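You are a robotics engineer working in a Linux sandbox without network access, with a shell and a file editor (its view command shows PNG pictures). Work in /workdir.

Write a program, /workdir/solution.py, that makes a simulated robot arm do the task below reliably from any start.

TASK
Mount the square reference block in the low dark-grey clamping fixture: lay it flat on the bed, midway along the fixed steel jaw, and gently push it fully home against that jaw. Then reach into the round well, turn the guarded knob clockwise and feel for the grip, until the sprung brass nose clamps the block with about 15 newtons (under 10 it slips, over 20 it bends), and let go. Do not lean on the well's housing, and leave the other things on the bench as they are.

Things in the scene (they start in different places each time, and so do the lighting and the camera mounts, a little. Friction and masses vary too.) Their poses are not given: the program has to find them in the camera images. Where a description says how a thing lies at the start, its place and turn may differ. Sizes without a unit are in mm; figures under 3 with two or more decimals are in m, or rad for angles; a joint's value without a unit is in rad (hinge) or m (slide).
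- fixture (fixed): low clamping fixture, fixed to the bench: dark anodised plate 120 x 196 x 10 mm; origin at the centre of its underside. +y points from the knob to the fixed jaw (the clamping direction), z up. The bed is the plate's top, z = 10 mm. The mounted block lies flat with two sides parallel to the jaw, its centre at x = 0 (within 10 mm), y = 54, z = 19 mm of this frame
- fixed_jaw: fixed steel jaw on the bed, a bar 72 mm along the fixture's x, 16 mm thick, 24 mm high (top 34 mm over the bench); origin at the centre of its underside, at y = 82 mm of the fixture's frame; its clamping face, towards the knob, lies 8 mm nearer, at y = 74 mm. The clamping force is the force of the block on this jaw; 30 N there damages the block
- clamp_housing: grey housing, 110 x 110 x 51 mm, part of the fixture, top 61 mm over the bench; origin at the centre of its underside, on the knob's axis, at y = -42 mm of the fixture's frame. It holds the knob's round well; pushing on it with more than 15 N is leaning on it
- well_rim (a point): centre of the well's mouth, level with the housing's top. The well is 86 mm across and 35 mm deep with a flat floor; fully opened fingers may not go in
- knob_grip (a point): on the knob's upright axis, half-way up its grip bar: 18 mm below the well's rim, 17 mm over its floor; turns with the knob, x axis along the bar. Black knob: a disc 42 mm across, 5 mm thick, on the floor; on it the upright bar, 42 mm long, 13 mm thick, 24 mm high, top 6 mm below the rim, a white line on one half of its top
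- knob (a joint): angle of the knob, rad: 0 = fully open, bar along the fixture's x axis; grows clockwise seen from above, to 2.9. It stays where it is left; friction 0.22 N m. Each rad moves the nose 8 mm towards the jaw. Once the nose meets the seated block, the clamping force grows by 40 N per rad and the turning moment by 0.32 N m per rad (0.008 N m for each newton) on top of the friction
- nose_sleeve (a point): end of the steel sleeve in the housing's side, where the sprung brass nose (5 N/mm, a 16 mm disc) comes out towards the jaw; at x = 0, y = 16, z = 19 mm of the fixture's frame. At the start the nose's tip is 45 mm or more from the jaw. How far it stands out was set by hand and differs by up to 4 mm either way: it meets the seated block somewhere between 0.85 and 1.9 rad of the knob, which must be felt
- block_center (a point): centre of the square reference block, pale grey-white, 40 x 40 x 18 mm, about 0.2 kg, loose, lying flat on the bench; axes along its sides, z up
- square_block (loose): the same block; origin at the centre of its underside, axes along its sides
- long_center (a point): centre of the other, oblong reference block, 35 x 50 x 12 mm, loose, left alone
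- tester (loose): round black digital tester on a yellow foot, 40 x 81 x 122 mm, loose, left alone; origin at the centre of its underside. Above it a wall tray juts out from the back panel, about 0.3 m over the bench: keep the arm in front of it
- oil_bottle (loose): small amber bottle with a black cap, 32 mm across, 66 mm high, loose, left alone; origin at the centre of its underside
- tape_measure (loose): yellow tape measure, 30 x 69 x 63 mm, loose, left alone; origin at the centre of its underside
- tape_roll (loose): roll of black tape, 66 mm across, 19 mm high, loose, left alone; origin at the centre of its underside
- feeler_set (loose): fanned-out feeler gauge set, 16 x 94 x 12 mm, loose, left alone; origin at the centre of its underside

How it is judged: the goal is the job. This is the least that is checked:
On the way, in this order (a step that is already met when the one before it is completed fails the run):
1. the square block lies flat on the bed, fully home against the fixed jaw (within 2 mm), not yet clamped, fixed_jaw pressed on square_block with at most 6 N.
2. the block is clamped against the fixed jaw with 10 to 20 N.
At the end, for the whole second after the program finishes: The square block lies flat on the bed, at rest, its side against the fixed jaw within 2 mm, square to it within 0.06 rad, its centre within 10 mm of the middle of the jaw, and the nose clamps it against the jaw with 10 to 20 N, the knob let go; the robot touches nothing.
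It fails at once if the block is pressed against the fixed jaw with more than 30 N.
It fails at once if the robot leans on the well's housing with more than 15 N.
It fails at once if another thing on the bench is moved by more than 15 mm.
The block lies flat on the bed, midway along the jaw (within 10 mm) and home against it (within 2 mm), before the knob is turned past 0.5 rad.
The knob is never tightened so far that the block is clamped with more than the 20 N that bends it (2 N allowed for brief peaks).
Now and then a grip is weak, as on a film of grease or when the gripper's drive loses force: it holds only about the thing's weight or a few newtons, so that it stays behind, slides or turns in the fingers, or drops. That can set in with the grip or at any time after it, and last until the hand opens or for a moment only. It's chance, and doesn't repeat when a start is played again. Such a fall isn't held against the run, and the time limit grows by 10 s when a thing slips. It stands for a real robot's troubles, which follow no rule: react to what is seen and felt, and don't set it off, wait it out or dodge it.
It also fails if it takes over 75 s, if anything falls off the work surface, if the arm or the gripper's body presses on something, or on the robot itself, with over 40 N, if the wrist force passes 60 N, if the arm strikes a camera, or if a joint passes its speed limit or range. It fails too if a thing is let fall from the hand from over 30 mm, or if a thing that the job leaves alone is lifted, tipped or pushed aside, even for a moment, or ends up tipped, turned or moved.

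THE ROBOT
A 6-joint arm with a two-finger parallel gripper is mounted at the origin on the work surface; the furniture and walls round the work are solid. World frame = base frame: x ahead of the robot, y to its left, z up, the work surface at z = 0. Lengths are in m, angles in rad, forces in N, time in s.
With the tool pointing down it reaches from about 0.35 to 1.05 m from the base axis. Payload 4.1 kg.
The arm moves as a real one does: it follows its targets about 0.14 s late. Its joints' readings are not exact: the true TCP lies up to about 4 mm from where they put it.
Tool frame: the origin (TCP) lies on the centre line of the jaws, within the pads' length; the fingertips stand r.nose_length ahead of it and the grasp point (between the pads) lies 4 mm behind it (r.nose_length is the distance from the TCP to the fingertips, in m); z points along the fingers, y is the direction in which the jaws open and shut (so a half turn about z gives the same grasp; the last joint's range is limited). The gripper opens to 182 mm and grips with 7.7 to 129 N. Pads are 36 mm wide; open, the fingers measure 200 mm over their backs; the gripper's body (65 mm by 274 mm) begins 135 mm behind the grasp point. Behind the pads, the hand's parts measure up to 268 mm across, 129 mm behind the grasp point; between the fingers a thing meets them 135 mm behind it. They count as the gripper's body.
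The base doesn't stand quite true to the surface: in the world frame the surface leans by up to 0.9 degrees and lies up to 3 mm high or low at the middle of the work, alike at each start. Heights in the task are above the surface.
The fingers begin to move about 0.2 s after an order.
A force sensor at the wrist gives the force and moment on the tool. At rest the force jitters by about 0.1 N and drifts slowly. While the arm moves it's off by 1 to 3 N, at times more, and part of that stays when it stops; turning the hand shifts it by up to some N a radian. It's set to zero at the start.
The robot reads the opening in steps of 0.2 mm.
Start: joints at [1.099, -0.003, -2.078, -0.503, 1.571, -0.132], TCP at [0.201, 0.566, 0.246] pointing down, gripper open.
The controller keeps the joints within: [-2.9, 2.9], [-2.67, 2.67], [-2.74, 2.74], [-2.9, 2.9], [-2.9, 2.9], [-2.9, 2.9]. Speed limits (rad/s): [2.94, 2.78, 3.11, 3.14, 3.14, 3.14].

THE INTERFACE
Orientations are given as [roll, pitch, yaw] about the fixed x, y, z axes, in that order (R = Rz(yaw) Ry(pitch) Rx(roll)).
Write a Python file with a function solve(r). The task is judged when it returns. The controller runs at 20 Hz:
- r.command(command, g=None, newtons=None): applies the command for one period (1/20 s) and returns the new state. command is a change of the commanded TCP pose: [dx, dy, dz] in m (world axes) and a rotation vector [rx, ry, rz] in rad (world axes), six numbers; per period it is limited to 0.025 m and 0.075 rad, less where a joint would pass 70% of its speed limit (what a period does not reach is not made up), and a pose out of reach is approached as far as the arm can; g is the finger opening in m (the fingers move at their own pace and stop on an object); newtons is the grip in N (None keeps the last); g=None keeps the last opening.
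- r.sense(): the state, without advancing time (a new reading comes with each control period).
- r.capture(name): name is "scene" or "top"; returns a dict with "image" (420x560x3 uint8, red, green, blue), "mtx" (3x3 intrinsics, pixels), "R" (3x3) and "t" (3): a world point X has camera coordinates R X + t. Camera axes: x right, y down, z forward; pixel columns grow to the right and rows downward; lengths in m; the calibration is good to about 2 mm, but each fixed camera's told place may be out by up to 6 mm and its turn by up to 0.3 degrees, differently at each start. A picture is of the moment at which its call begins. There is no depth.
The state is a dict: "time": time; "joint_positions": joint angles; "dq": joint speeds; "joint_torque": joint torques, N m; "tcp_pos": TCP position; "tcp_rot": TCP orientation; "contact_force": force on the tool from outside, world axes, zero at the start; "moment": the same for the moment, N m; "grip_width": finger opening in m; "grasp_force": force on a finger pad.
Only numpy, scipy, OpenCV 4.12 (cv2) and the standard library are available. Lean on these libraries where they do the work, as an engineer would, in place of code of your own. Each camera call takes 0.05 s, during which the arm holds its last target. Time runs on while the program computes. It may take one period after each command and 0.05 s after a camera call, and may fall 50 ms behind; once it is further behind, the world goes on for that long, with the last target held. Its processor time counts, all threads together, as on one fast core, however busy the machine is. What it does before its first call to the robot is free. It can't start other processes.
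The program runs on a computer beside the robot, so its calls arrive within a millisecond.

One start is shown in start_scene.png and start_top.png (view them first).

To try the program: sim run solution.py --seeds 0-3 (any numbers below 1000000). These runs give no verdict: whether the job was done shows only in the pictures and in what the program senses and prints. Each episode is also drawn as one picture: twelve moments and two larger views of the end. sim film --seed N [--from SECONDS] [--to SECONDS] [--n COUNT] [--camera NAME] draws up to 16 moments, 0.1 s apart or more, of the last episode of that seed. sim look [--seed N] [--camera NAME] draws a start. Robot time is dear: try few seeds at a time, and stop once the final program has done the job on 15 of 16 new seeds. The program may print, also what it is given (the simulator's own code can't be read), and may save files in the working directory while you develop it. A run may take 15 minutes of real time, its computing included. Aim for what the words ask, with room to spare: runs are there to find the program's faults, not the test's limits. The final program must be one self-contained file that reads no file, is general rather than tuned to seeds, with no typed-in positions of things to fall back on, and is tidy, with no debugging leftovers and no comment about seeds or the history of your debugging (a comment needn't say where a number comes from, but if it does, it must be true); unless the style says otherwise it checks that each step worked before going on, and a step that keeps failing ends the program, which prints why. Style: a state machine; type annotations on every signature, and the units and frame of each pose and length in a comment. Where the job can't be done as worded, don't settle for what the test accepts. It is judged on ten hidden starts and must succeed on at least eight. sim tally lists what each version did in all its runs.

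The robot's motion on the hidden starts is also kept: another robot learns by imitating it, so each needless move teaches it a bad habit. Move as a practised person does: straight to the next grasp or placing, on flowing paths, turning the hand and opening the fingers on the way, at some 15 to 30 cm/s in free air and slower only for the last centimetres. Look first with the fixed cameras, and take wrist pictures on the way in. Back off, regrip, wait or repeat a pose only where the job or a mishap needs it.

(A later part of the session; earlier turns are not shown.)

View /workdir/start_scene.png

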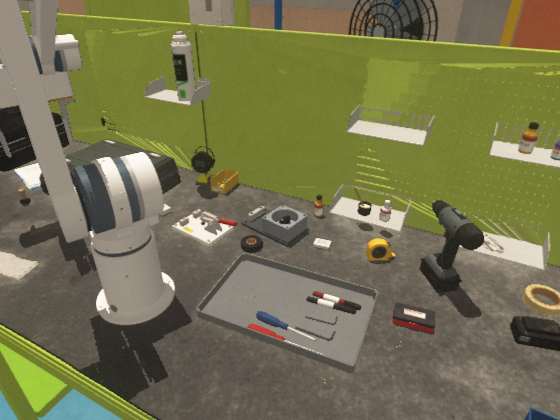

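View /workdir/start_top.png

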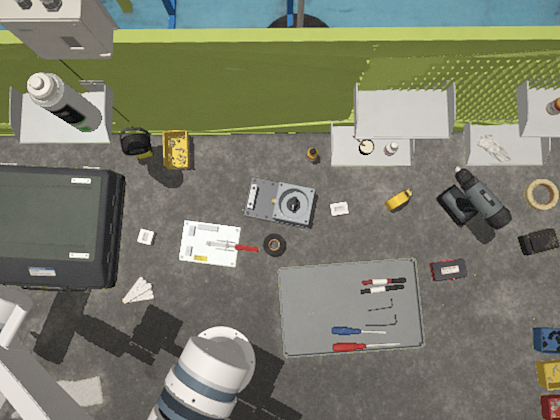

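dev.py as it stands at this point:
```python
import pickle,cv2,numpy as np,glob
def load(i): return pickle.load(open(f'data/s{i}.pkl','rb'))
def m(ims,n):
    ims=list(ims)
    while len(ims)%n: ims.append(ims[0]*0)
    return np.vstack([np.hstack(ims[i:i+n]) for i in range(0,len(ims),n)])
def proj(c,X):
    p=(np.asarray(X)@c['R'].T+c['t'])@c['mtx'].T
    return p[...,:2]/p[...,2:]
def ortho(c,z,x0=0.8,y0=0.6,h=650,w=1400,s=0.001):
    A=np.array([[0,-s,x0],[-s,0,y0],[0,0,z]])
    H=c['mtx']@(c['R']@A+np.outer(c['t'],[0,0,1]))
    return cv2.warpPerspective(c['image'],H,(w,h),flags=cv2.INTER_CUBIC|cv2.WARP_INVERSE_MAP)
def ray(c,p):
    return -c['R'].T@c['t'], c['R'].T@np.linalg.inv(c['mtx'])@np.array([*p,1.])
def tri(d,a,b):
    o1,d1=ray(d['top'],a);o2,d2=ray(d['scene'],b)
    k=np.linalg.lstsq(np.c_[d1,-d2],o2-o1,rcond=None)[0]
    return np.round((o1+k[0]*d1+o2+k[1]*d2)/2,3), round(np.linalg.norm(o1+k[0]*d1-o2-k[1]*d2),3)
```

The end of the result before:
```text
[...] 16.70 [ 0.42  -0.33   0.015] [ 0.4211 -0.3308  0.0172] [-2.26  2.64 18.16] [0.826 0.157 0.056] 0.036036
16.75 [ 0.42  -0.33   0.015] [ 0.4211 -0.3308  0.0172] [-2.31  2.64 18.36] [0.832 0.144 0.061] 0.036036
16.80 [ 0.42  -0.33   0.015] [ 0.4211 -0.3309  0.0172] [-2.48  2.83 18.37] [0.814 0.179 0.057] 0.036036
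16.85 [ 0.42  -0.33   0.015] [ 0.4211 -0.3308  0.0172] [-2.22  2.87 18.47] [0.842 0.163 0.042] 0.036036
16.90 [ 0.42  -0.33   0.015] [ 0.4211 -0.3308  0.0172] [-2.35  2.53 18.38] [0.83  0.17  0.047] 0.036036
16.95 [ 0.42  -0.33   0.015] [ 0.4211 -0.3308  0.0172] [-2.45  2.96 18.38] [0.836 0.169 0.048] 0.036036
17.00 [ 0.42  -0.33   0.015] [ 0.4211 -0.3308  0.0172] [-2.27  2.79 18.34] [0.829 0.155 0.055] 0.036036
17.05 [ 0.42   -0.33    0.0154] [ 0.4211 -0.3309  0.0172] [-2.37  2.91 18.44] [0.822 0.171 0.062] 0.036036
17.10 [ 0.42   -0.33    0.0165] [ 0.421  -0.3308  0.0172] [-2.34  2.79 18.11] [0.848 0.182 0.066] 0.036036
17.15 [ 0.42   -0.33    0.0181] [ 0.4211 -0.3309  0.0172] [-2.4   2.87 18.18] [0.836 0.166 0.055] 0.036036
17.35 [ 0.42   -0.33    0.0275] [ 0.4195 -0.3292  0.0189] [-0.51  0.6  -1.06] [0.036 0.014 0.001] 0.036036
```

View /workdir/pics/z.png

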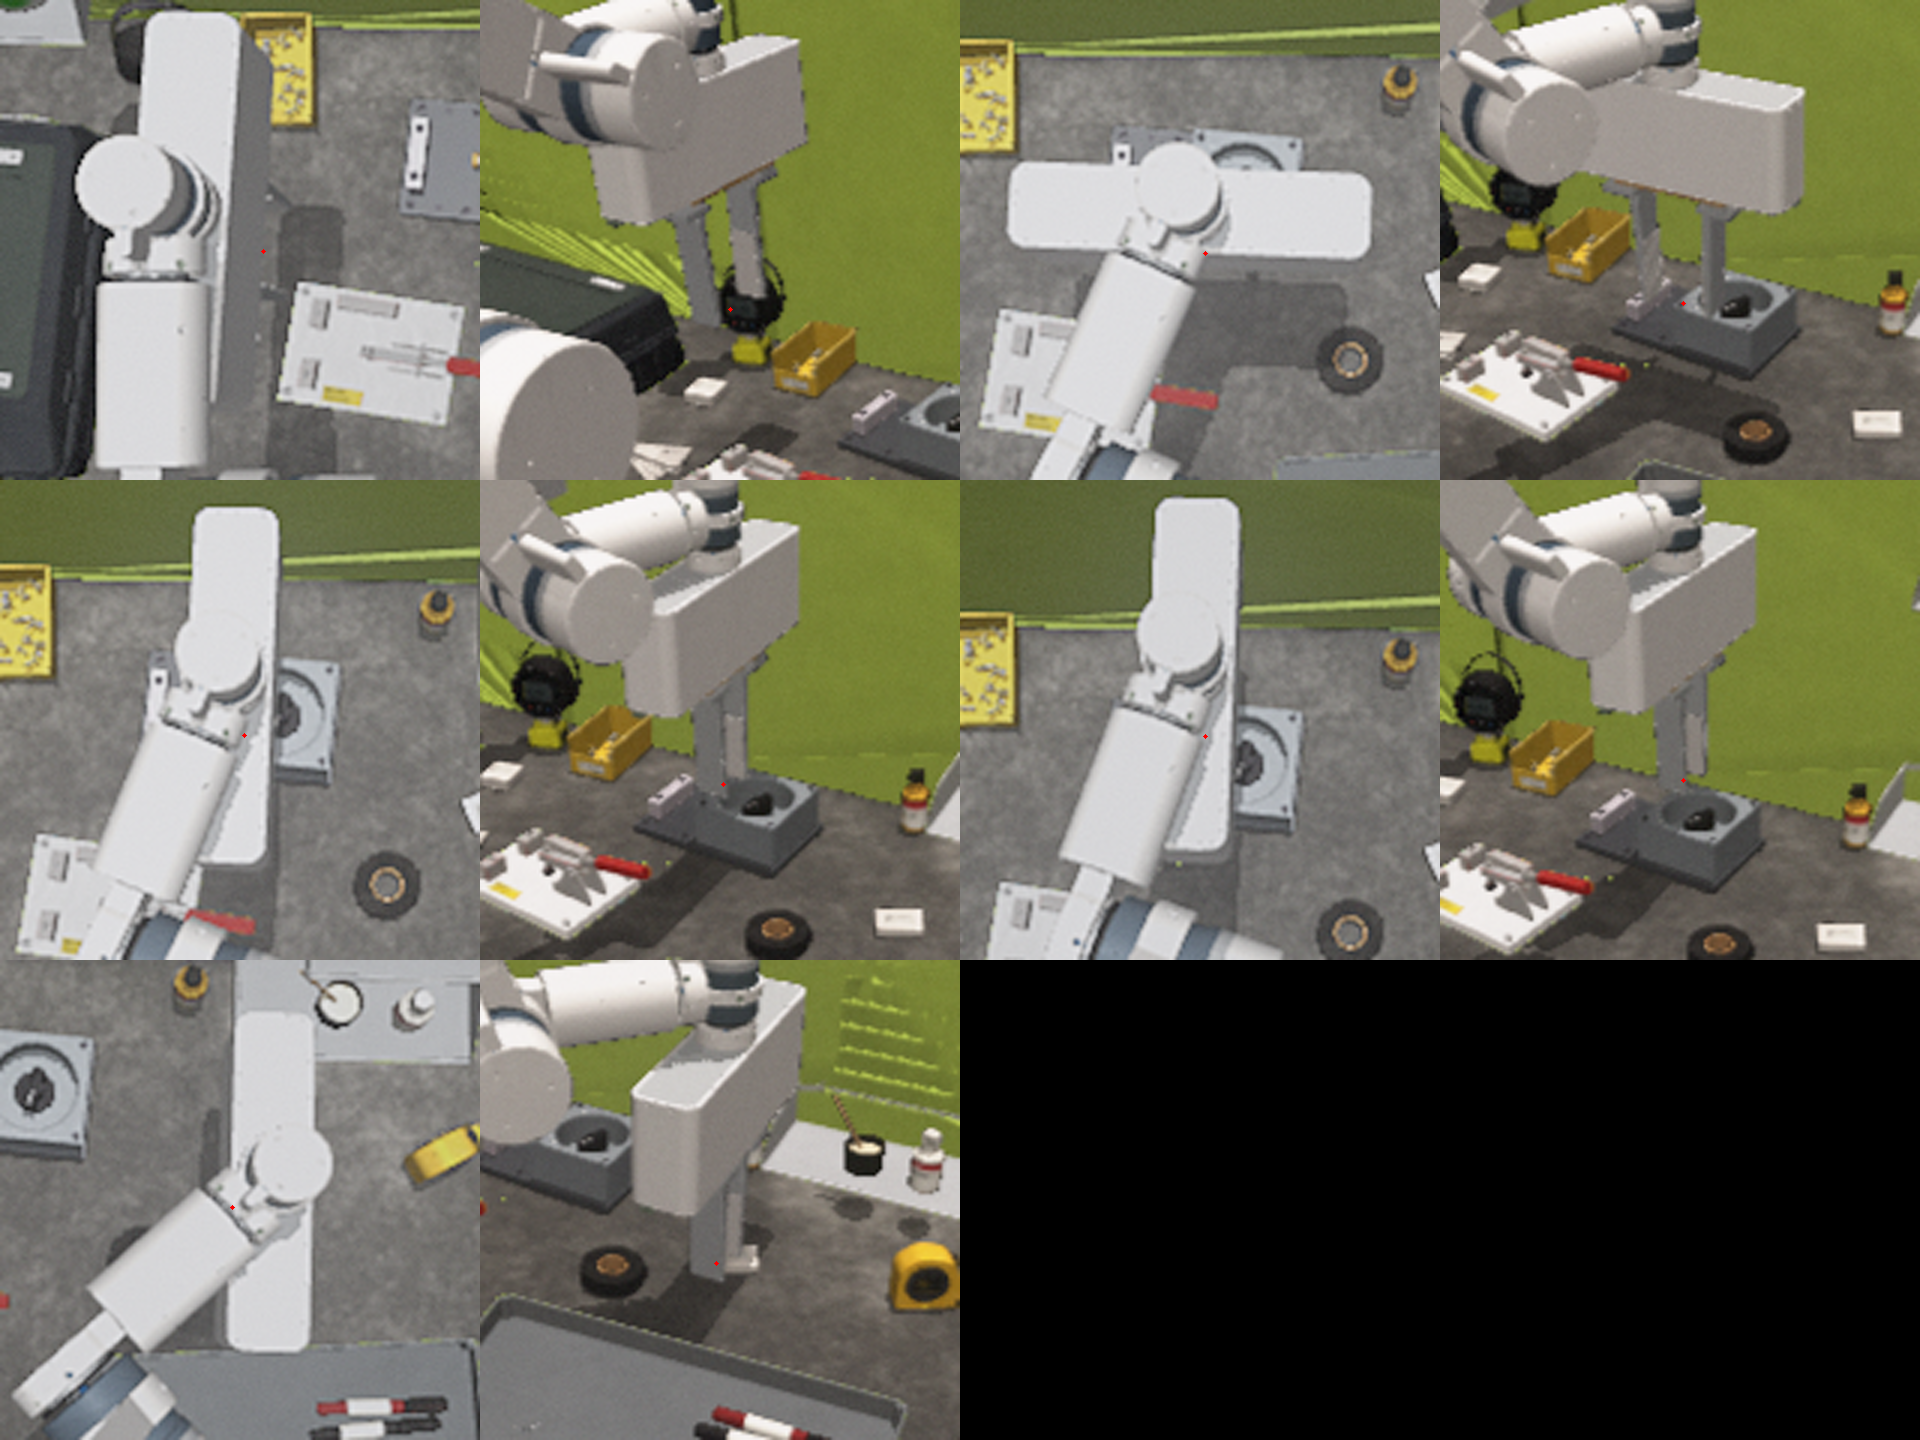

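```bash
cd /workdir; python3 - <<'E'
from dev import *
np.set_printoptions(precision=4,suppress=True,linewidth=220)
log,pics=pickle.load(open('data/exp1.pkl','rb'))
for i,s in enumerate(log):
    if 5.6<s['time']<8.3 and i%2==0 or 15.5<s['time']<17.5 and i%2==0: print('%.2f'%s['time'],((s['tcp_pos']-s['P'])*1000).round(1),s['tcp_rot'],s['joint_positions'],s['dq'].round(3),s['joint_torque'].round(1),s['grip_width'])
print([ (round(s['time'],2),s['grip_width']) for s in log[:18]])
E
```

```text
5.75 [0.1 0.7 0.6] [-3.1405 -0.0017 -0.0001] [-0.3816  0.0333 -2.5498 -1.0133  1.5725 -0.3815] [-0.001 -0.     0.    -0.    -0.    -0.   ] [-24.5  -7.1  39.5 -12.3   0.2   1.1] 0.069993
5.85 [-0.5  0.7  0.6] [-3.1405 -0.0016 -0.    ] [-0.3815  0.0332 -2.5498 -1.0133  1.5724 -0.3815] [ 0.    -0.    -0.002  0.001 -0.    -0.   ] [-22.8  -3.2  41.6 -12.2  -0.1  -1.2] 0.069993
5.95 [-0.9  0.4  1. ] [-3.1409 -0.0026  0.0179] [-0.3816  0.0333 -2.5487 -1.0133  1.5724 -0.3995] [ 0.     0.001  0.024 -0.002  0.001 -0.284] [-18.9   8.   40.2 -12.1  -0.2  -1.4] 0.06468
6.05 [-1.1 -0.1  1.6] [-3.1415 -0.0037  0.0541] [-0.3816  0.0348 -2.546  -1.0133  1.5724 -0.4357] [ 0.001  0.024  0.028  0.    -0.001 -0.445] [-13.9   5.4  39.  -11.8  -0.3  -1.6] 0.043659
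6.15 [-1.6 -0.7  1.6] [ 3.1413 -0.0039  0.1074] [-0.3816  0.0377 -2.5428 -1.0133  1.5724 -0.4889] [-0.     0.034  0.035  0.     0.001 -0.612] [ -7.8   4.2  39.7 -11.4  -0.2  -1.6] 0.03696
6.25 [-2.2 -1.3  1.6] [ 3.141  -0.0041  0.1761] [-0.3816  0.0415 -2.5389 -1.0133  1.5724 -0.5577] [ 0.001  0.041  0.044  0.001 -0.001 -0.758] [ -0.4   4.   39.9 -11.   -0.2  -1.7] 0.036036
6.35 [-2.6 -2.2  1.8] [ 3.1404 -0.0043  0.2583] [-0.3816  0.0459 -2.534  -1.0133  1.5724 -0.6399] [-0.     0.048  0.052  0.     0.001 -0.879] [  7.9   3.8  39.8 -10.3  -0.1  -1.7] 0.036036
6.45 [-2.9 -3.1  1.9] [ 3.1397 -0.0045  0.3515] [-0.3816  0.0509 -2.5285 -1.0133  1.5724 -0.7331] [ 0.001  0.053  0.058 -0.    -0.    -0.979] [16.9  3.4 39.8 -9.6 -0.1 -1.7] 0.036036
6.55 [-3.1 -4.2  2.1] [ 3.1387 -0.0048  0.4537] [-0.3816  0.0563 -2.5224 -1.0133  1.5724 -0.8352] [ 0.     0.055  0.063  0.001  0.    -1.055] [26.5  3.  39.8 -8.6 -0.  -1.7] 0.036036
6.65 [-3.3 -5.3  2.2] [ 3.1376 -0.0049  0.5622] [-0.3815  0.062  -2.516  -1.0133  1.5724 -0.9437] [-0.     0.058  0.067  0.001 -0.    -1.109] [36.4  2.5 39.8 -7.5 -0.  -1.7] 0.036036
6.75 [-3.2 -5.9  2.5] [ 3.1363 -0.0049  0.6763] [-0.3802  0.0679 -2.5092 -1.0133  1.5724 -1.0565] [ 0.023  0.06   0.068 -0.001 -0.    -1.138] [31.2  1.9 39.7 -6.3  0.  -1.7] 0.036036
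6.85 [-2.8 -6.   2.7] [ 3.1349 -0.0046  0.7934] [-0.3779  0.0738 -2.5023 -1.0133  1.5724 -1.1712] [ 0.023  0.059  0.069  0.001  0.    -1.147] [30.3  1.4 39.7 -5.   0.1 -1.7] 0.036036
6.95 [-2.3 -6.1  3. ] [ 3.1334 -0.0041  0.9097] [-0.3756  0.0797 -2.4954 -1.0133  1.5724 -1.2854] [ 0.022  0.058  0.068 -0.001  0.    -1.131] [30.4  0.8 39.6 -3.6  0.1 -1.7] 0.036036
7.05 [-1.8 -6.3  3.3] [ 3.1319 -0.0033  1.0233] [-0.3736  0.0854 -2.4886 -1.0133  1.5724 -1.3969] [ 0.022  0.056  0.067  0.002  0.    -1.092] [30.3  0.2 39.5 -2.1  0.1 -1.6] 0.036036
7.15 [-1.3 -6.5  3.5] [ 3.1306 -0.0024  1.1317] [-0.3716  0.0908 -2.4822 -1.0133  1.5725 -1.5033] [ 0.018  0.053  0.063 -0.002 -0.    -1.029] [30.2 -0.4 39.3 -0.7  0.1 -1.6] 0.036036
7.25 [-0.6 -6.6  3.8] [ 3.1294 -0.0012  1.2326] [-0.3698  0.0958 -2.4762 -1.0133  1.5724 -1.6023] [ 0.018  0.047  0.059  0.004 -0.001 -0.946] [30.1 -1.  39.2  0.5  0.1 -1.5] 0.036036
7.35 [-0.4 -6.6  3.6] [ 3.1304 -0.0002  1.3236] [-0.3681  0.1003 -2.4706 -1.0113  1.5724 -1.6917] [ 0.015  0.043  0.051  0.011 -0.001 -0.836] [30.  -1.7 39.  -0.8  0.1 -1.5] 0.036036
7.45 [ 0.1 -6.5  3.6] [3.1305 0.0006 1.4024] [-0.3667  0.1042 -2.4659 -1.0103  1.5724 -1.7691] [ 0.013  0.036  0.043  0.009  0.    -0.705] [29.9 -2.3 38.8 -0.8  0.1 -1.4] 0.036036
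7.55 [ 0.7 -6.6  3.6] [3.1306 0.0012 1.4665] [-0.3655  0.1074 -2.462  -1.0095  1.5724 -1.8321] [ 0.01   0.028  0.034  0.007  0.001 -0.55 ] [29.7 -2.9 38.5 -0.8  0.1 -1.3] 0.036036
7.65 [ 1.3 -6.6  3.6] [3.1308 0.0017 1.5139] [-0.3646  0.1098 -2.4591 -1.0089  1.5724 -1.8785] [ 0.007  0.019  0.023  0.003 -0.    -0.373] [29.6 -3.5 38.2 -0.8  0.1 -1.2] 0.036036
7.75 [ 1.8 -6.2  3.3] [3.1318 0.0016 1.5428] [-0.3637  0.1111 -2.4573 -1.0074  1.5725 -1.9065] [ 0.02   0.011  0.009  0.039  0.001 -0.189] [34.1 -3.4 37.4 -0.6  0.1 -1.1] 0.036036
7.85 [ 1.2 -4.3  2.4] [3.1353 0.0005 1.5569] [-0.3605  0.1118 -2.4569 -1.004   1.5724 -1.9174] [ 0.037  0.004 -0.001  0.027  0.    -0.054] [31.3 -3.2 38.  -0.8  0.  -1.2] 0.036036
7.95 [ 0.9 -2.3  1.8] [ 3.1376 -0.0003  1.5635] [-0.357   0.1121 -2.4569 -1.0019  1.5725 -1.9206] [ 0.032  0.002 -0.     0.016 -0.001 -0.016] [29.5 -2.5 37.6 -0.8  0.  -1.2] 0.036036
8.05 [ 0.8 -1.   1.4] [ 3.1389 -0.0007  1.567 ] [-0.3546  0.1122 -2.457  -1.0007  1.5724 -1.9215] [ 0.019  0.     0.001  0.01   0.    -0.005] [29.  -2.3 37.3 -0.8 -0.  -1.2] 0.036036
8.15 [ 0.7 -0.2  1.2] [ 3.1396 -0.001   1.5687] [-0.3532  0.1124 -2.4569 -1.      1.5724 -1.9219] [ 0.01   0.002  0.     0.006 -0.    -0.003] [29.2 -2.4 36.9 -0.8 -0.1 -1.2] 0.036036
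15.55 [ 0.3 -0.   0.7] [-3.1414 -0.001   1.5698] [-0.8139  0.3686 -2.4273 -1.2243  1.5713 -2.3837] [ 0.    -0.001 -0.002 -0.006  0.    -0.002] [-27.9 -22.8  -2.6 -12.2   1.3  -1.2] 0.036036
15.65 [0.2 0.  0.6] [-3.1414 -0.001   1.5699] [-0.8138  0.3687 -2.4276 -1.2246  1.5713 -2.3837] [-0.     0.001 -0.003 -0.    -0.     0.   ] [-27.2 -25.1  -2.6 -12.3   1.4  -1.2] 0.036036
15.75 [0.1 0.2 0.6] [-3.1413 -0.0011  1.5699] [-0.8139  0.3686 -2.4279 -1.2246  1.5713 -2.3837] [ 0.001 -0.    -0.002 -0.     0.001  0.   ] [-26.8 -26.6  -2.5 -12.3   1.4  -1.2] 0.036036
15.95 [-0.1  0.3  1. ] [-3.1411 -0.0014  1.5699] [-0.8139  0.3686 -2.4281 -1.2246  1.5714 -2.3837] [-0.001 -0.    -0.001  0.001 -0.    -0.   ] [-26.1 -27.8  -2.6 -12.4   1.6  -1.2] 0.036036
16.05 [0.1 0.1 2.1] [ 3.1415 -0.0007  1.5699] [-0.8138  0.3686 -2.4282 -1.2256  1.5713 -2.3838] [ 0.    -0.001 -0.002 -0.04   0.    -0.   ] [-25.8  -9.8  -2.4 -12.5   1.7  -1.2] 0.036036
16.15 [ 0.6 -0.4  3.4] [3.1399 0.0011 1.57  ] [-0.8138  0.3696 -2.4283 -1.229   1.5713 -2.3838] [ 0.     0.026 -0.001 -0.029  0.     0.001] [-25.5  -2.7  -2.9 -12.2   1.8  -1.2] 0.036036
16.25 [ 0.5 -0.2  3.1] [3.1403 0.0005 1.5699] [-0.8139  0.3732 -2.4284 -1.2321  1.5714 -2.3838] [ 0.     0.043 -0.003 -0.032  0.     0.001] [-25.1  -7.6  -2.8 -12.4   1.9  -1.1] 0.036036
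16.35 [0.2 0.  2.5] [ 3.1412 -0.0004  1.5698] [-0.8139  0.3775 -2.4286 -1.2353  1.5714 -2.3837] [-0.     0.041 -0.003 -0.033  0.001  0.   ] [-24.8 -10.   -2.7 -12.4   2.   -1.2] 0.036036
16.45 [ 0.6 -0.3  2.3] [3.14   0.0007 1.5699] [-0.8139  0.3811 -2.4286 -1.2405  1.5714 -2.3838] [-0.002  0.028  0.003 -0.058  0.001  0.   ] [-24.6  -6.6  -3.1  -9.5   2.   -1.2] 0.036036
16.55 [ 1.  -0.8  2.2] [3.1387 0.0021 1.5699] [-0.8139  0.3827 -2.4285 -1.244   1.5715 -2.3838] [ 0.001  0.006  0.001 -0.015 -0.001 -0.   ] [-24.6  -4.6  -3.3  -8.4   2.   -1.2] 0.036036
16.65 [ 1.1 -0.9  2.2] [3.1385 0.0024 1.5699] [-0.8138  0.3829 -2.4286 -1.2445  1.5714 -2.3837] [-0.     0.001  0.    -0.    -0.    -0.   ] [-24.6  -2.6  -3.3  -8.7   2.   -1.2] 0.036036
16.75 [ 1.1 -0.8  2.2] [3.1385 0.0024 1.5699] [-0.8138  0.3829 -2.4286 -1.2445  1.5715 -2.3837] [-0.001 -0.    -0.     0.001 -0.    -0.   ] [-24.6  -2.7  -3.3  -8.8   2.   -1.2] 0.036036
16.85 [ 1.1 -0.8  2.2] [3.1385 0.0023 1.5699] [-0.8138  0.3829 -2.4286 -1.2445  1.5714 -2.3838] [-0.     0.    -0.001 -0.     0.001  0.001] [-24.6  -2.7  -3.3  -8.8   2.   -1.2] 0.036036
16.95 [ 1.1 -0.8  2.2] [3.1385 0.0024 1.57  ] [-0.8138  0.3829 -2.4286 -1.2446  1.5714 -2.3838] [ 0.     0.    -0.    -0.001  0.001  0.   ] [-24.6  -2.7  -3.3  -8.8   2.   -1.2] 0.036036
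17.05 [ 1.1 -0.9  1.8] [3.1385 0.0024 1.5699] [-0.8139  0.3829 -2.4285 -1.2445  1.5714 -2.3838] [ 0.    -0.    -0.001  0.001 -0.001  0.   ] [-24.6  -3.9  -3.3  -8.7   2.   -1.2] 0.036036
17.15 [ 1.1 -0.9 -1. ] [3.1385 0.0023 1.57  ] [-0.8138  0.383  -2.4285 -1.2445  1.5715 -2.3838] [-0.    -0.     0.001  0.002  0.001 -0.   ] [-24.6 -33.1  -2.9  -5.3   2.   -1.2] 0.036036
17.25 [ 0.9 -0.7 -5.1] [3.139  0.002  1.5699] [-0.8138  0.3818 -2.4287 -1.2429  1.5713 -2.3838] [ 0.    -0.044 -0.002  0.092  0.    -0.   ] [-24.6 -77.8  -1.6   0.7   2.   -1.2] 0.036036
17.35 [-0.5  0.8 -8.6] [-3.14   -0.0024  1.5699] [-0.8139  0.3723 -2.4287 -1.2274  1.5713 -2.3837] [-0.    -0.148 -0.001  0.183 -0.     0.   ] [-24.3 -82.5   1.4  -0.6   2.1  -1.2] 0.036036
17.45 [-0.8  1.1 -7.7] [-3.1396 -0.0029  1.5699] [-0.8138  0.3546 -2.4287 -1.209   1.5713 -2.3837] [-0.    -0.192 -0.     0.179  0.001 -0.   ] [-24.  -64.2   6.2  -0.5   2.2  -1.2] 0.036036
[(0.05, 0.182259), (0.1, 0.182259), (0.15, 0.182259), (0.2, 0.182259), (0.25, 0.176715), (0.3, 0.166782), (0.35, 0.155001), (0.4, 0.142758), (0.45, 0.130515), (0.5, 0.11804100000000001), (0.55, 0.10556700000000001), (0.6, 0.093093), (0.65, 0.080619), (0.7, 0.073689), (0.75, 0.071379), (0.8, 0.070455), (0.85, 0.070224), (0.9, 0.069993)]
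```

```bash
cd /workdir; cat > vis.py <<'E'
from __future__ import annotations
from dataclasses import dataclass
import cv2
import numpy as np
from scipy import ndimage, optimize
from scipy.spatial.transform import Rotation
Array = np.ndarray

def rot_z(a): return np.array([[np.cos(a),-np.sin(a),0],[np.sin(a),np.cos(a),0],[0,0,1]])
def place(pose, pts, z=0.0):
    return np.asarray(pts) @ rot_z(pose[2]).T + [pose[0], pose[1], z]

class Picture:
    def __init__(self, shot):
        self.rgb = shot["image"].astype(np.float32)
        self.grey = self.rgb.mean(axis=2)
        self.P = shot["mtx"] @ np.column_stack([shot["R"], shot["t"]])
        self.eye = -shot["R"].T @ shot["t"]
    def project(self, pts):
        h = pts @ self.P[:, :3].T + self.P[:, 3]
        return h[..., :2] / h[..., 2:]
    def on_plane(self, px, z):
        ray = np.linalg.solve(self.P[:, :3], np.column_stack([px, np.ones(len(px))]).T).T
        return self.eye + ray * (z - self.eye[2]) / ray[:, 2:]
    def sample(self, pts):
        px = self.project(pts)
        return ndimage.map_coordinates(self.grey, [px[..., 1], px[..., 0]], order=1, mode="nearest")

def rect(cx, cy, sx, sy, z):
    return np.array([[cx + i * sx / 2, cy + j * sy / 2, z] for i, j in ((1,1),(-1,1),(-1,-1),(1,-1))])
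def disc(cx, cy, d, z):
    a = np.linspace(0, 2*np.pi, 20, endpoint=False)
    return np.column_stack([cx + d/2*np.cos(a), cy + d/2*np.sin(a), np.full(20, z)])
def box_faces(top, height, eye):
    faces = []
    for a, b in zip(top, np.roll(top, -1, axis=0)):
        if np.cross(b - a, eye - a)[2] < 0:
            faces.append(np.array([a, b, b - [0,0,height], a - [0,0,height]]))
    return faces + [top]
def coverage(poly, px):
    edge = np.roll(poly, -1, axis=0) - poly
    n = edge[:, ::-1] * [-1, 1] / (np.linalg.norm(edge, axis=1, keepdims=True) + 1e-9)
    n *= np.sign(np.sum(n * (poly.mean(axis=0) - poly)))
    d = n @ px.T - np.sum(n * poly, axis=1, keepdims=True)
    return np.clip(0.5 + d.min(axis=0) / 1.3, 0, 1)
def fit_faces(pic, model, guess, margin):
    outline = cv2.convexHull(np.round(pic.project(np.vstack(model(guess)))).astype(np.int32))
    mask = cv2.fillConvexPoly(np.zeros(pic.grey.shape, np.uint8), outline, 1)
    rows, cols = np.nonzero(cv2.dilate(mask, np.ones((2*margin+1,)*2, np.uint8)))
    px, seen = np.column_stack([cols, rows]).astype(float), pic.rgb[rows, cols]
    def residual(p):
        free, layers = np.ones(len(px)), []
        for face in reversed(model(p)):
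            layers.append(free * coverage(pic.project(face), px))
            free = free - layers[-1]
        w = np.array(layers + [free])
        colours = np.linalg.solve(w @ w.T + 1e-3*np.eye(len(w)), w @ seen)
        return (w.T @ colours - seen).ravel()
    scale = np.array([1e-3,1e-3,.02,.1,1e-3])[:len(guess)]
    fit = optimize.least_squares(lambda u: residual(guess + (u-10)*scale), np.full(len(guess),10.), diff_step=0.01, loss="soft_l1", f_scale=15, max_nfev=12, xtol=2e-3, ftol=1e-3)
    return guess + (fit.x-10)*scale, float(np.sqrt(np.mean(fit.fun**2))/seen.std())

def fixture_faces(p, eye):
    knob = [*place(p, [0,-.042,0])[:2], p[2]-p[3]]
    return [*box_faces(place(p, rect(0,0,.12,.196,.01)), .01, eye),
            *box_faces(place(p, rect(0,.082,.072,.016,.034)), .024, eye),
            place(p, rect(0,.074-p[4]-.003,.015,.006,.022)),
            *box_faces(place(p, rect(0,-.042,.11,.11,.061)), .051, eye),
            place(knob, disc(0,0,.086,.061)), place(knob, disc(0,0,.086,.026)),
            place(knob, disc(0,0,.042,.031)), *box_faces(place(knob, rect(0,0,.042,.013,.055)), .024, eye)[-1:],
            place(knob, rect(-.011,0,.016,.003,.055))]

def find_fixture(pic):
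    xs, ys = np.mgrid[0.25:0.68:0.003, -0.6:0.4:0.003]
    flat = pic.sample(np.stack([xs, ys, np.full_like(xs, .043)], axis=-1))
    rad = np.hypot(*np.mgrid[-17:18,-17:18])*.003
    score = cv2.matchTemplate(np.pad(flat,17,mode='edge'), (rad>.021).astype(np.float32), cv2.TM_CCOEFF_NORMED)
    peaks = np.argwhere(score == ndimage.maximum_filter(score, 15))
    peaks = peaks[np.argsort(-score[tuple(peaks.T)])[:5]]
    parts = [(disc(0,0,.025,.04),0.),(disc(0,0,.098,.061),.7),(np.linspace([-.03,.124,.034],[.03,.124,.034],20),1.),(np.linspace([-.05,.095,.01],[.05,.095,.01],20),.35)]
    pts = np.vstack([p for p,_ in parts]); tone = np.repeat([t for _,t in parts],20)
    poses = [(xs[i,j],ys[i,j],a) for i,j in peaks for a in np.arange(-np.pi,np.pi,.04)]
    match = np.corrcoef(tone, pic.sample(np.array([place(p,pts) for p in poses])))[0,1:]
    best = poses[int(np.argmax(match))]
    guess = np.array([*place(best,[0,.042,0])[:2], best[2], 0.1, .05])
    p, misfit = fit_faces(pic, lambda p: fixture_faces(p,pic.eye), guess, 1)
    return p, misfit, match.max()

def find_blocks(pic):
    out=[]
    lift = cv2.morphologyEx(pic.rgb.min(axis=2), cv2.MORPH_TOPHAT, np.ones((25,25),np.uint8))
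    n, lab, stats, cen = cv2.connectedComponentsWithStats(cv2.morphologyEx((lift>60).astype(np.uint8),cv2.MORPH_OPEN,np.ones((5,5),np.uint8)))
    for k in range(1,n):
        if not 100<stats[k,4]<400: continue
        xy = pic.on_plane(np.argwhere(lab==k)[:,::-1], .018)[:,:2].astype(np.float32)
        (x,y),(a,b),ang = cv2.minAreaRect(xy)
        if not (.25<x<.68 and -.6<y<.35 and .028<min(a,b) and max(a,b)<.06): continue
        g=np.array([x,y,np.radians(ang)+(np.pi/2 if a>b else 0)])
        f=[fit_faces(pic, lambda p: box_faces(place(p,rect(0,0,*s)),s[2],pic.eye), g, 3) for s in ((.04,.04,.018),(.035,.05,.012))]
        out.append((f,a,b))
    return out
E
python3 - <<'E'
from dev import *
from vis import *
import time
np.set_printoptions(precision=4,suppress=True,linewidth=220)
ims=[]
for i in range(16):
    d=load(i); pic=Picture(d['top']); t=time.time(); p,mf,mt=find_fixture(pic); t1=time.time()-t
    p2=find_fixture(Picture(d['top2']))[0]
    t=time.time();B=find_blocks(pic); t2=time.time()-t
    print(i,p,(p2-p),'%.2f %.2f'%(mf,mt),'knob x %.3f bed x %.3f'%(place(p,[0,-.042,0])[0],place(p,[0,.054,0])[0]),'%.2f %.2f'%(t1,t2))
    for f,a,b in B: print('      ',f[0][0],'%.2f %.2f'%(f[0][1],f[1][1]),'%.3f %.3f'%(a,b))
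    u=pic.project(place(p,[0,0,.03])).astype(int)-[45,35]
    im=cv2.resize(d['top']['image'][u[1]:u[1]+70,u[0]:u[0]+90,::-1],None,fx=5,fy=5,interpolation=cv2.INTER_CUBIC)
    for f in fixture_faces(p,pic.eye): cv2.polylines(im,[(((pic.project(f)-u+.5)*5-.5)*16).astype(np.int32)],True,(0,0,255),1,cv2.LINE_AA,4)
    ims.append(im)
cv2.imwrite('pics/z.png',m(ims,4))
E
```

View /workdir/pics/z.png

```text
0 [ 0.5119 -0.1221 -0.3362  0.0064  0.0506] [ 0.0003 -0.0001 -0.0023  0.0152  0.0003] 0.54 0.92 knob x 0.498 bed x 0.530 0.33 0.14
       [ 0.4852 -0.296   2.758 ] 0.22 0.58 0.041 0.041
       [0.4674 0.1639 2.2573] 0.52 0.28 0.051 0.037
1 [ 0.5449 -0.1209  0.2675  0.1981  0.051 ] [-0.     -0.     -0.0002  0.0036 -0.0001] 0.53 0.88 knob x 0.556 bed x 0.531 0.36 0.18
       [0.5    0.1941 0.1801] 0.56 0.27 0.036 0.051
       [ 0.3907 -0.3734  1.2725] 0.27 0.61 0.041 0.041
2 [ 0.5426 -0.0908 -0.2393  0.1743  0.0487] [-0.     -0.      0.      0.0021 -0.    ] 0.57 0.89 knob x 0.533 bed x 0.555 0.43 0.32
       [0.6705 0.2013 3.1687] 0.75 0.84 0.041 0.031
       [ 0.5143 -0.088   1.3428] 0.84 0.92 0.030 0.040
       [0.5043 0.1724 3.0187] 0.55 0.31 0.049 0.036
       [ 0.444  -0.2451  2.9247] 0.28 0.67 0.042 0.039
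3 [ 0.5686 -0.0498  0.0581  0.1674  0.0469] [ 0.     -0.     -0.0006 -0.0034 -0.    ] 0.51 0.88 knob x 0.571 bed x 0.565 0.35 0.17
       [0.6262 0.0483 1.4807] 0.92 0.98 0.048 0.052
       [ 0.5202 -0.4911  2.4076] 0.29 0.57 0.040 0.039
       [0.4976 0.1327 3.1392] 0.54 0.27 0.048 0.033
4 [ 0.5442 -0.0883 -0.2558  0.163   0.0448] [ 0.     -0.     -0.0009 -0.0049 -0.0002] 0.48 0.88 knob x 0.534 bed x 0.558 0.37 0.13
       [ 0.5022 -0.2392  2.4232] 0.19 0.56 0.042 0.041
       [0.5084 0.1234 3.0643] 0.53 0.24 0.050 0.035
5 [ 0.5439 -0.1251 -0.1308  0.212   0.0459] [ 0.     -0.      0.0005  0.0054 -0.0001] 0.58 0.90 knob x 0.538 bed x 0.551 0.33 0.17
       [0.5165 0.0344 2.354 ] 0.18 0.61 0.041 0.040
       [ 0.3872 -0.2841  2.5517] 0.60 0.22 0.051 0.036
       [ 0.2568 -0.5863  1.6397] 0.86 0.79 0.041 0.052
6 [ 0.5329 -0.0898 -0.0713  0.2176  0.0522] [ 0.      0.      0.0002 -0.0189 -0.0017] 0.48 0.90 knob x 0.530 bed x 0.537 0.38 0.25
       [0.6265 0.1316 1.6179] 0.64 0.55 0.049 0.049
       [0.5034 0.2259 1.7322] 0.29 0.59 0.043 0.042
       [ 0.4463 -0.3436  0.4724] 0.55 0.21 0.036 0.051
       [ 0.2567 -0.5917  1.6389] 0.87 0.79 0.038 0.047
7 [ 0.5537 -0.1028 -0.1871  0.0874  0.0496] [ 0.     -0.     -0.0012  0.0003 -0.    ] 0.49 0.89 knob x 0.546 bed x 0.564 0.30 0.30
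       [ 0.5816 -0.1817  1.3727] 0.89 0.88 0.029 0.039
       [0.4979 0.1432 2.8694] 0.53 0.25 0.051 0.036
       [ 0.3776 -0.3245  0.6005] 0.23 0.62 0.042 0.042
       [ 0.2599 -0.5882  1.6464] 0.89 0.83 0.043 0.052
8 [ 0.5621 -0.1003  0.1754  0.0704  0.0475] [-0.      0.     -0.0006  0.008   0.    ] 0.51 0.88 knob x 0.569 bed x 0.553 0.34 0.20
       [0.4742 0.1818 2.7544] 0.22 0.67 0.042 0.041
       [ 0.4148 -0.3853  2.7023] 0.54 0.20 0.051 0.036
       [ 0.2553 -0.5904  1.6463] 0.87 0.78 0.043 0.049
9 [ 0.5044 -0.1431  0.1652  0.2349  0.0455] [ 0.      0.      0.      0.0001 -0.0001] 0.56 0.87 knob x 0.511 bed x 0.496 0.39 0.42
       [0.632  0.1343 1.618 ] 0.66 0.57 0.059 0.055
       [0.4703 0.2041 1.9885] 0.31 0.57 0.042 0.042
       [ 0.4528 -0.3663  2.4875] 0.60 0.23 0.051 0.037
       [ 0.2598 -0.5857  1.6313] 0.89 0.82 0.046 0.043
10 [ 0.5251 -0.1747 -0.2116  0.1162  0.0475] [0.     0.     0.0001 0.0025 0.    ] 0.56 0.91 knob x 0.516 bed x 0.536 0.46 0.15
       [0.4726 0.1626 2.9085] 0.50 0.24 0.048 0.036
       [ 0.3958 -0.2072  0.6563] 0.25 0.61 0.042 0.042
11 [ 0.4993 -0.5408 -1.3253  0.1075  0.0517] [ 0.0001 -0.0008  0.0015 -0.0028  0.0034] 0.79 0.91 knob x 0.459 bed x 0.552 0.65 0.30
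       [0.634  0.1948 1.5809] 0.79 0.71 0.059 0.039
       [ 0.4805 -0.3353  3.146 ] 0.59 0.29 0.050 0.036
       [0.3919 0.1886 1.1053] 0.29 0.56 0.041 0.041
12 [ 0.577  -0.0336 -0.1957  0.0772  0.0503] [ 0.      0.      0.     -0.026   0.0001] 0.45 0.88 knob x 0.569 bed x 0.587 0.42 0.30
       [0.6266 0.0689 1.5537] 0.90 0.99 0.044 0.034
       [ 0.5014 -0.2168  0.827 ] 0.20 0.61 0.041 0.041
       [0.4759 0.1743 0.0503] 0.52 0.23 0.033 0.052
       [ 0.2522 -0.5829  1.6348] 0.91 0.86 0.046 0.042
13 [ 0.4565 -0.0574  1.1487  0.1099  0.0481] [-0.     -0.      0.0009 -0.0074 -0.0003] 0.76 0.96 knob x 0.495 bed x 0.407 0.23 0.17
       [ 0.532  -0.2042  1.4521] 0.27 0.63 0.041 0.042
       [0.4662 0.1717 0.6028] 0.55 0.25 0.037 0.052
14 [ 0.5868 -0.6112 -1.7084  0.5759  0.0518] [-0.0001 -0.     -0.0011 -0.0883  0.0003] 0.74 0.88 knob x 0.545 bed x 0.640 0.45 0.25
       [0.5284 0.056  2.5651] 0.20 0.58 0.042 0.041
       [ 0.4355 -0.1719  3.1477] 0.97 0.99 0.050 0.047
       [ 0.4214 -0.3722  2.3422] 0.61 0.23 0.051 0.035
       [ 0.2624 -0.5827  3.2037] 0.92 0.93 0.035 0.028
15 [ 0.5753 -0.1092 -0.2664  0.2108  0.0529] [-0.      0.     -0.     -0.0091  0.    ] 0.53 0.88 knob x 0.564 bed x 0.589 0.50 0.20
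       [0.5504 0.2176 0.5959] 0.19 0.56 0.042 0.042
       [ 0.4216 -0.3289  0.2427] 0.55 0.22 0.037 0.051
       [ 0.2563 -0.5851  1.6343] 0.85 0.73 0.040 0.048
```

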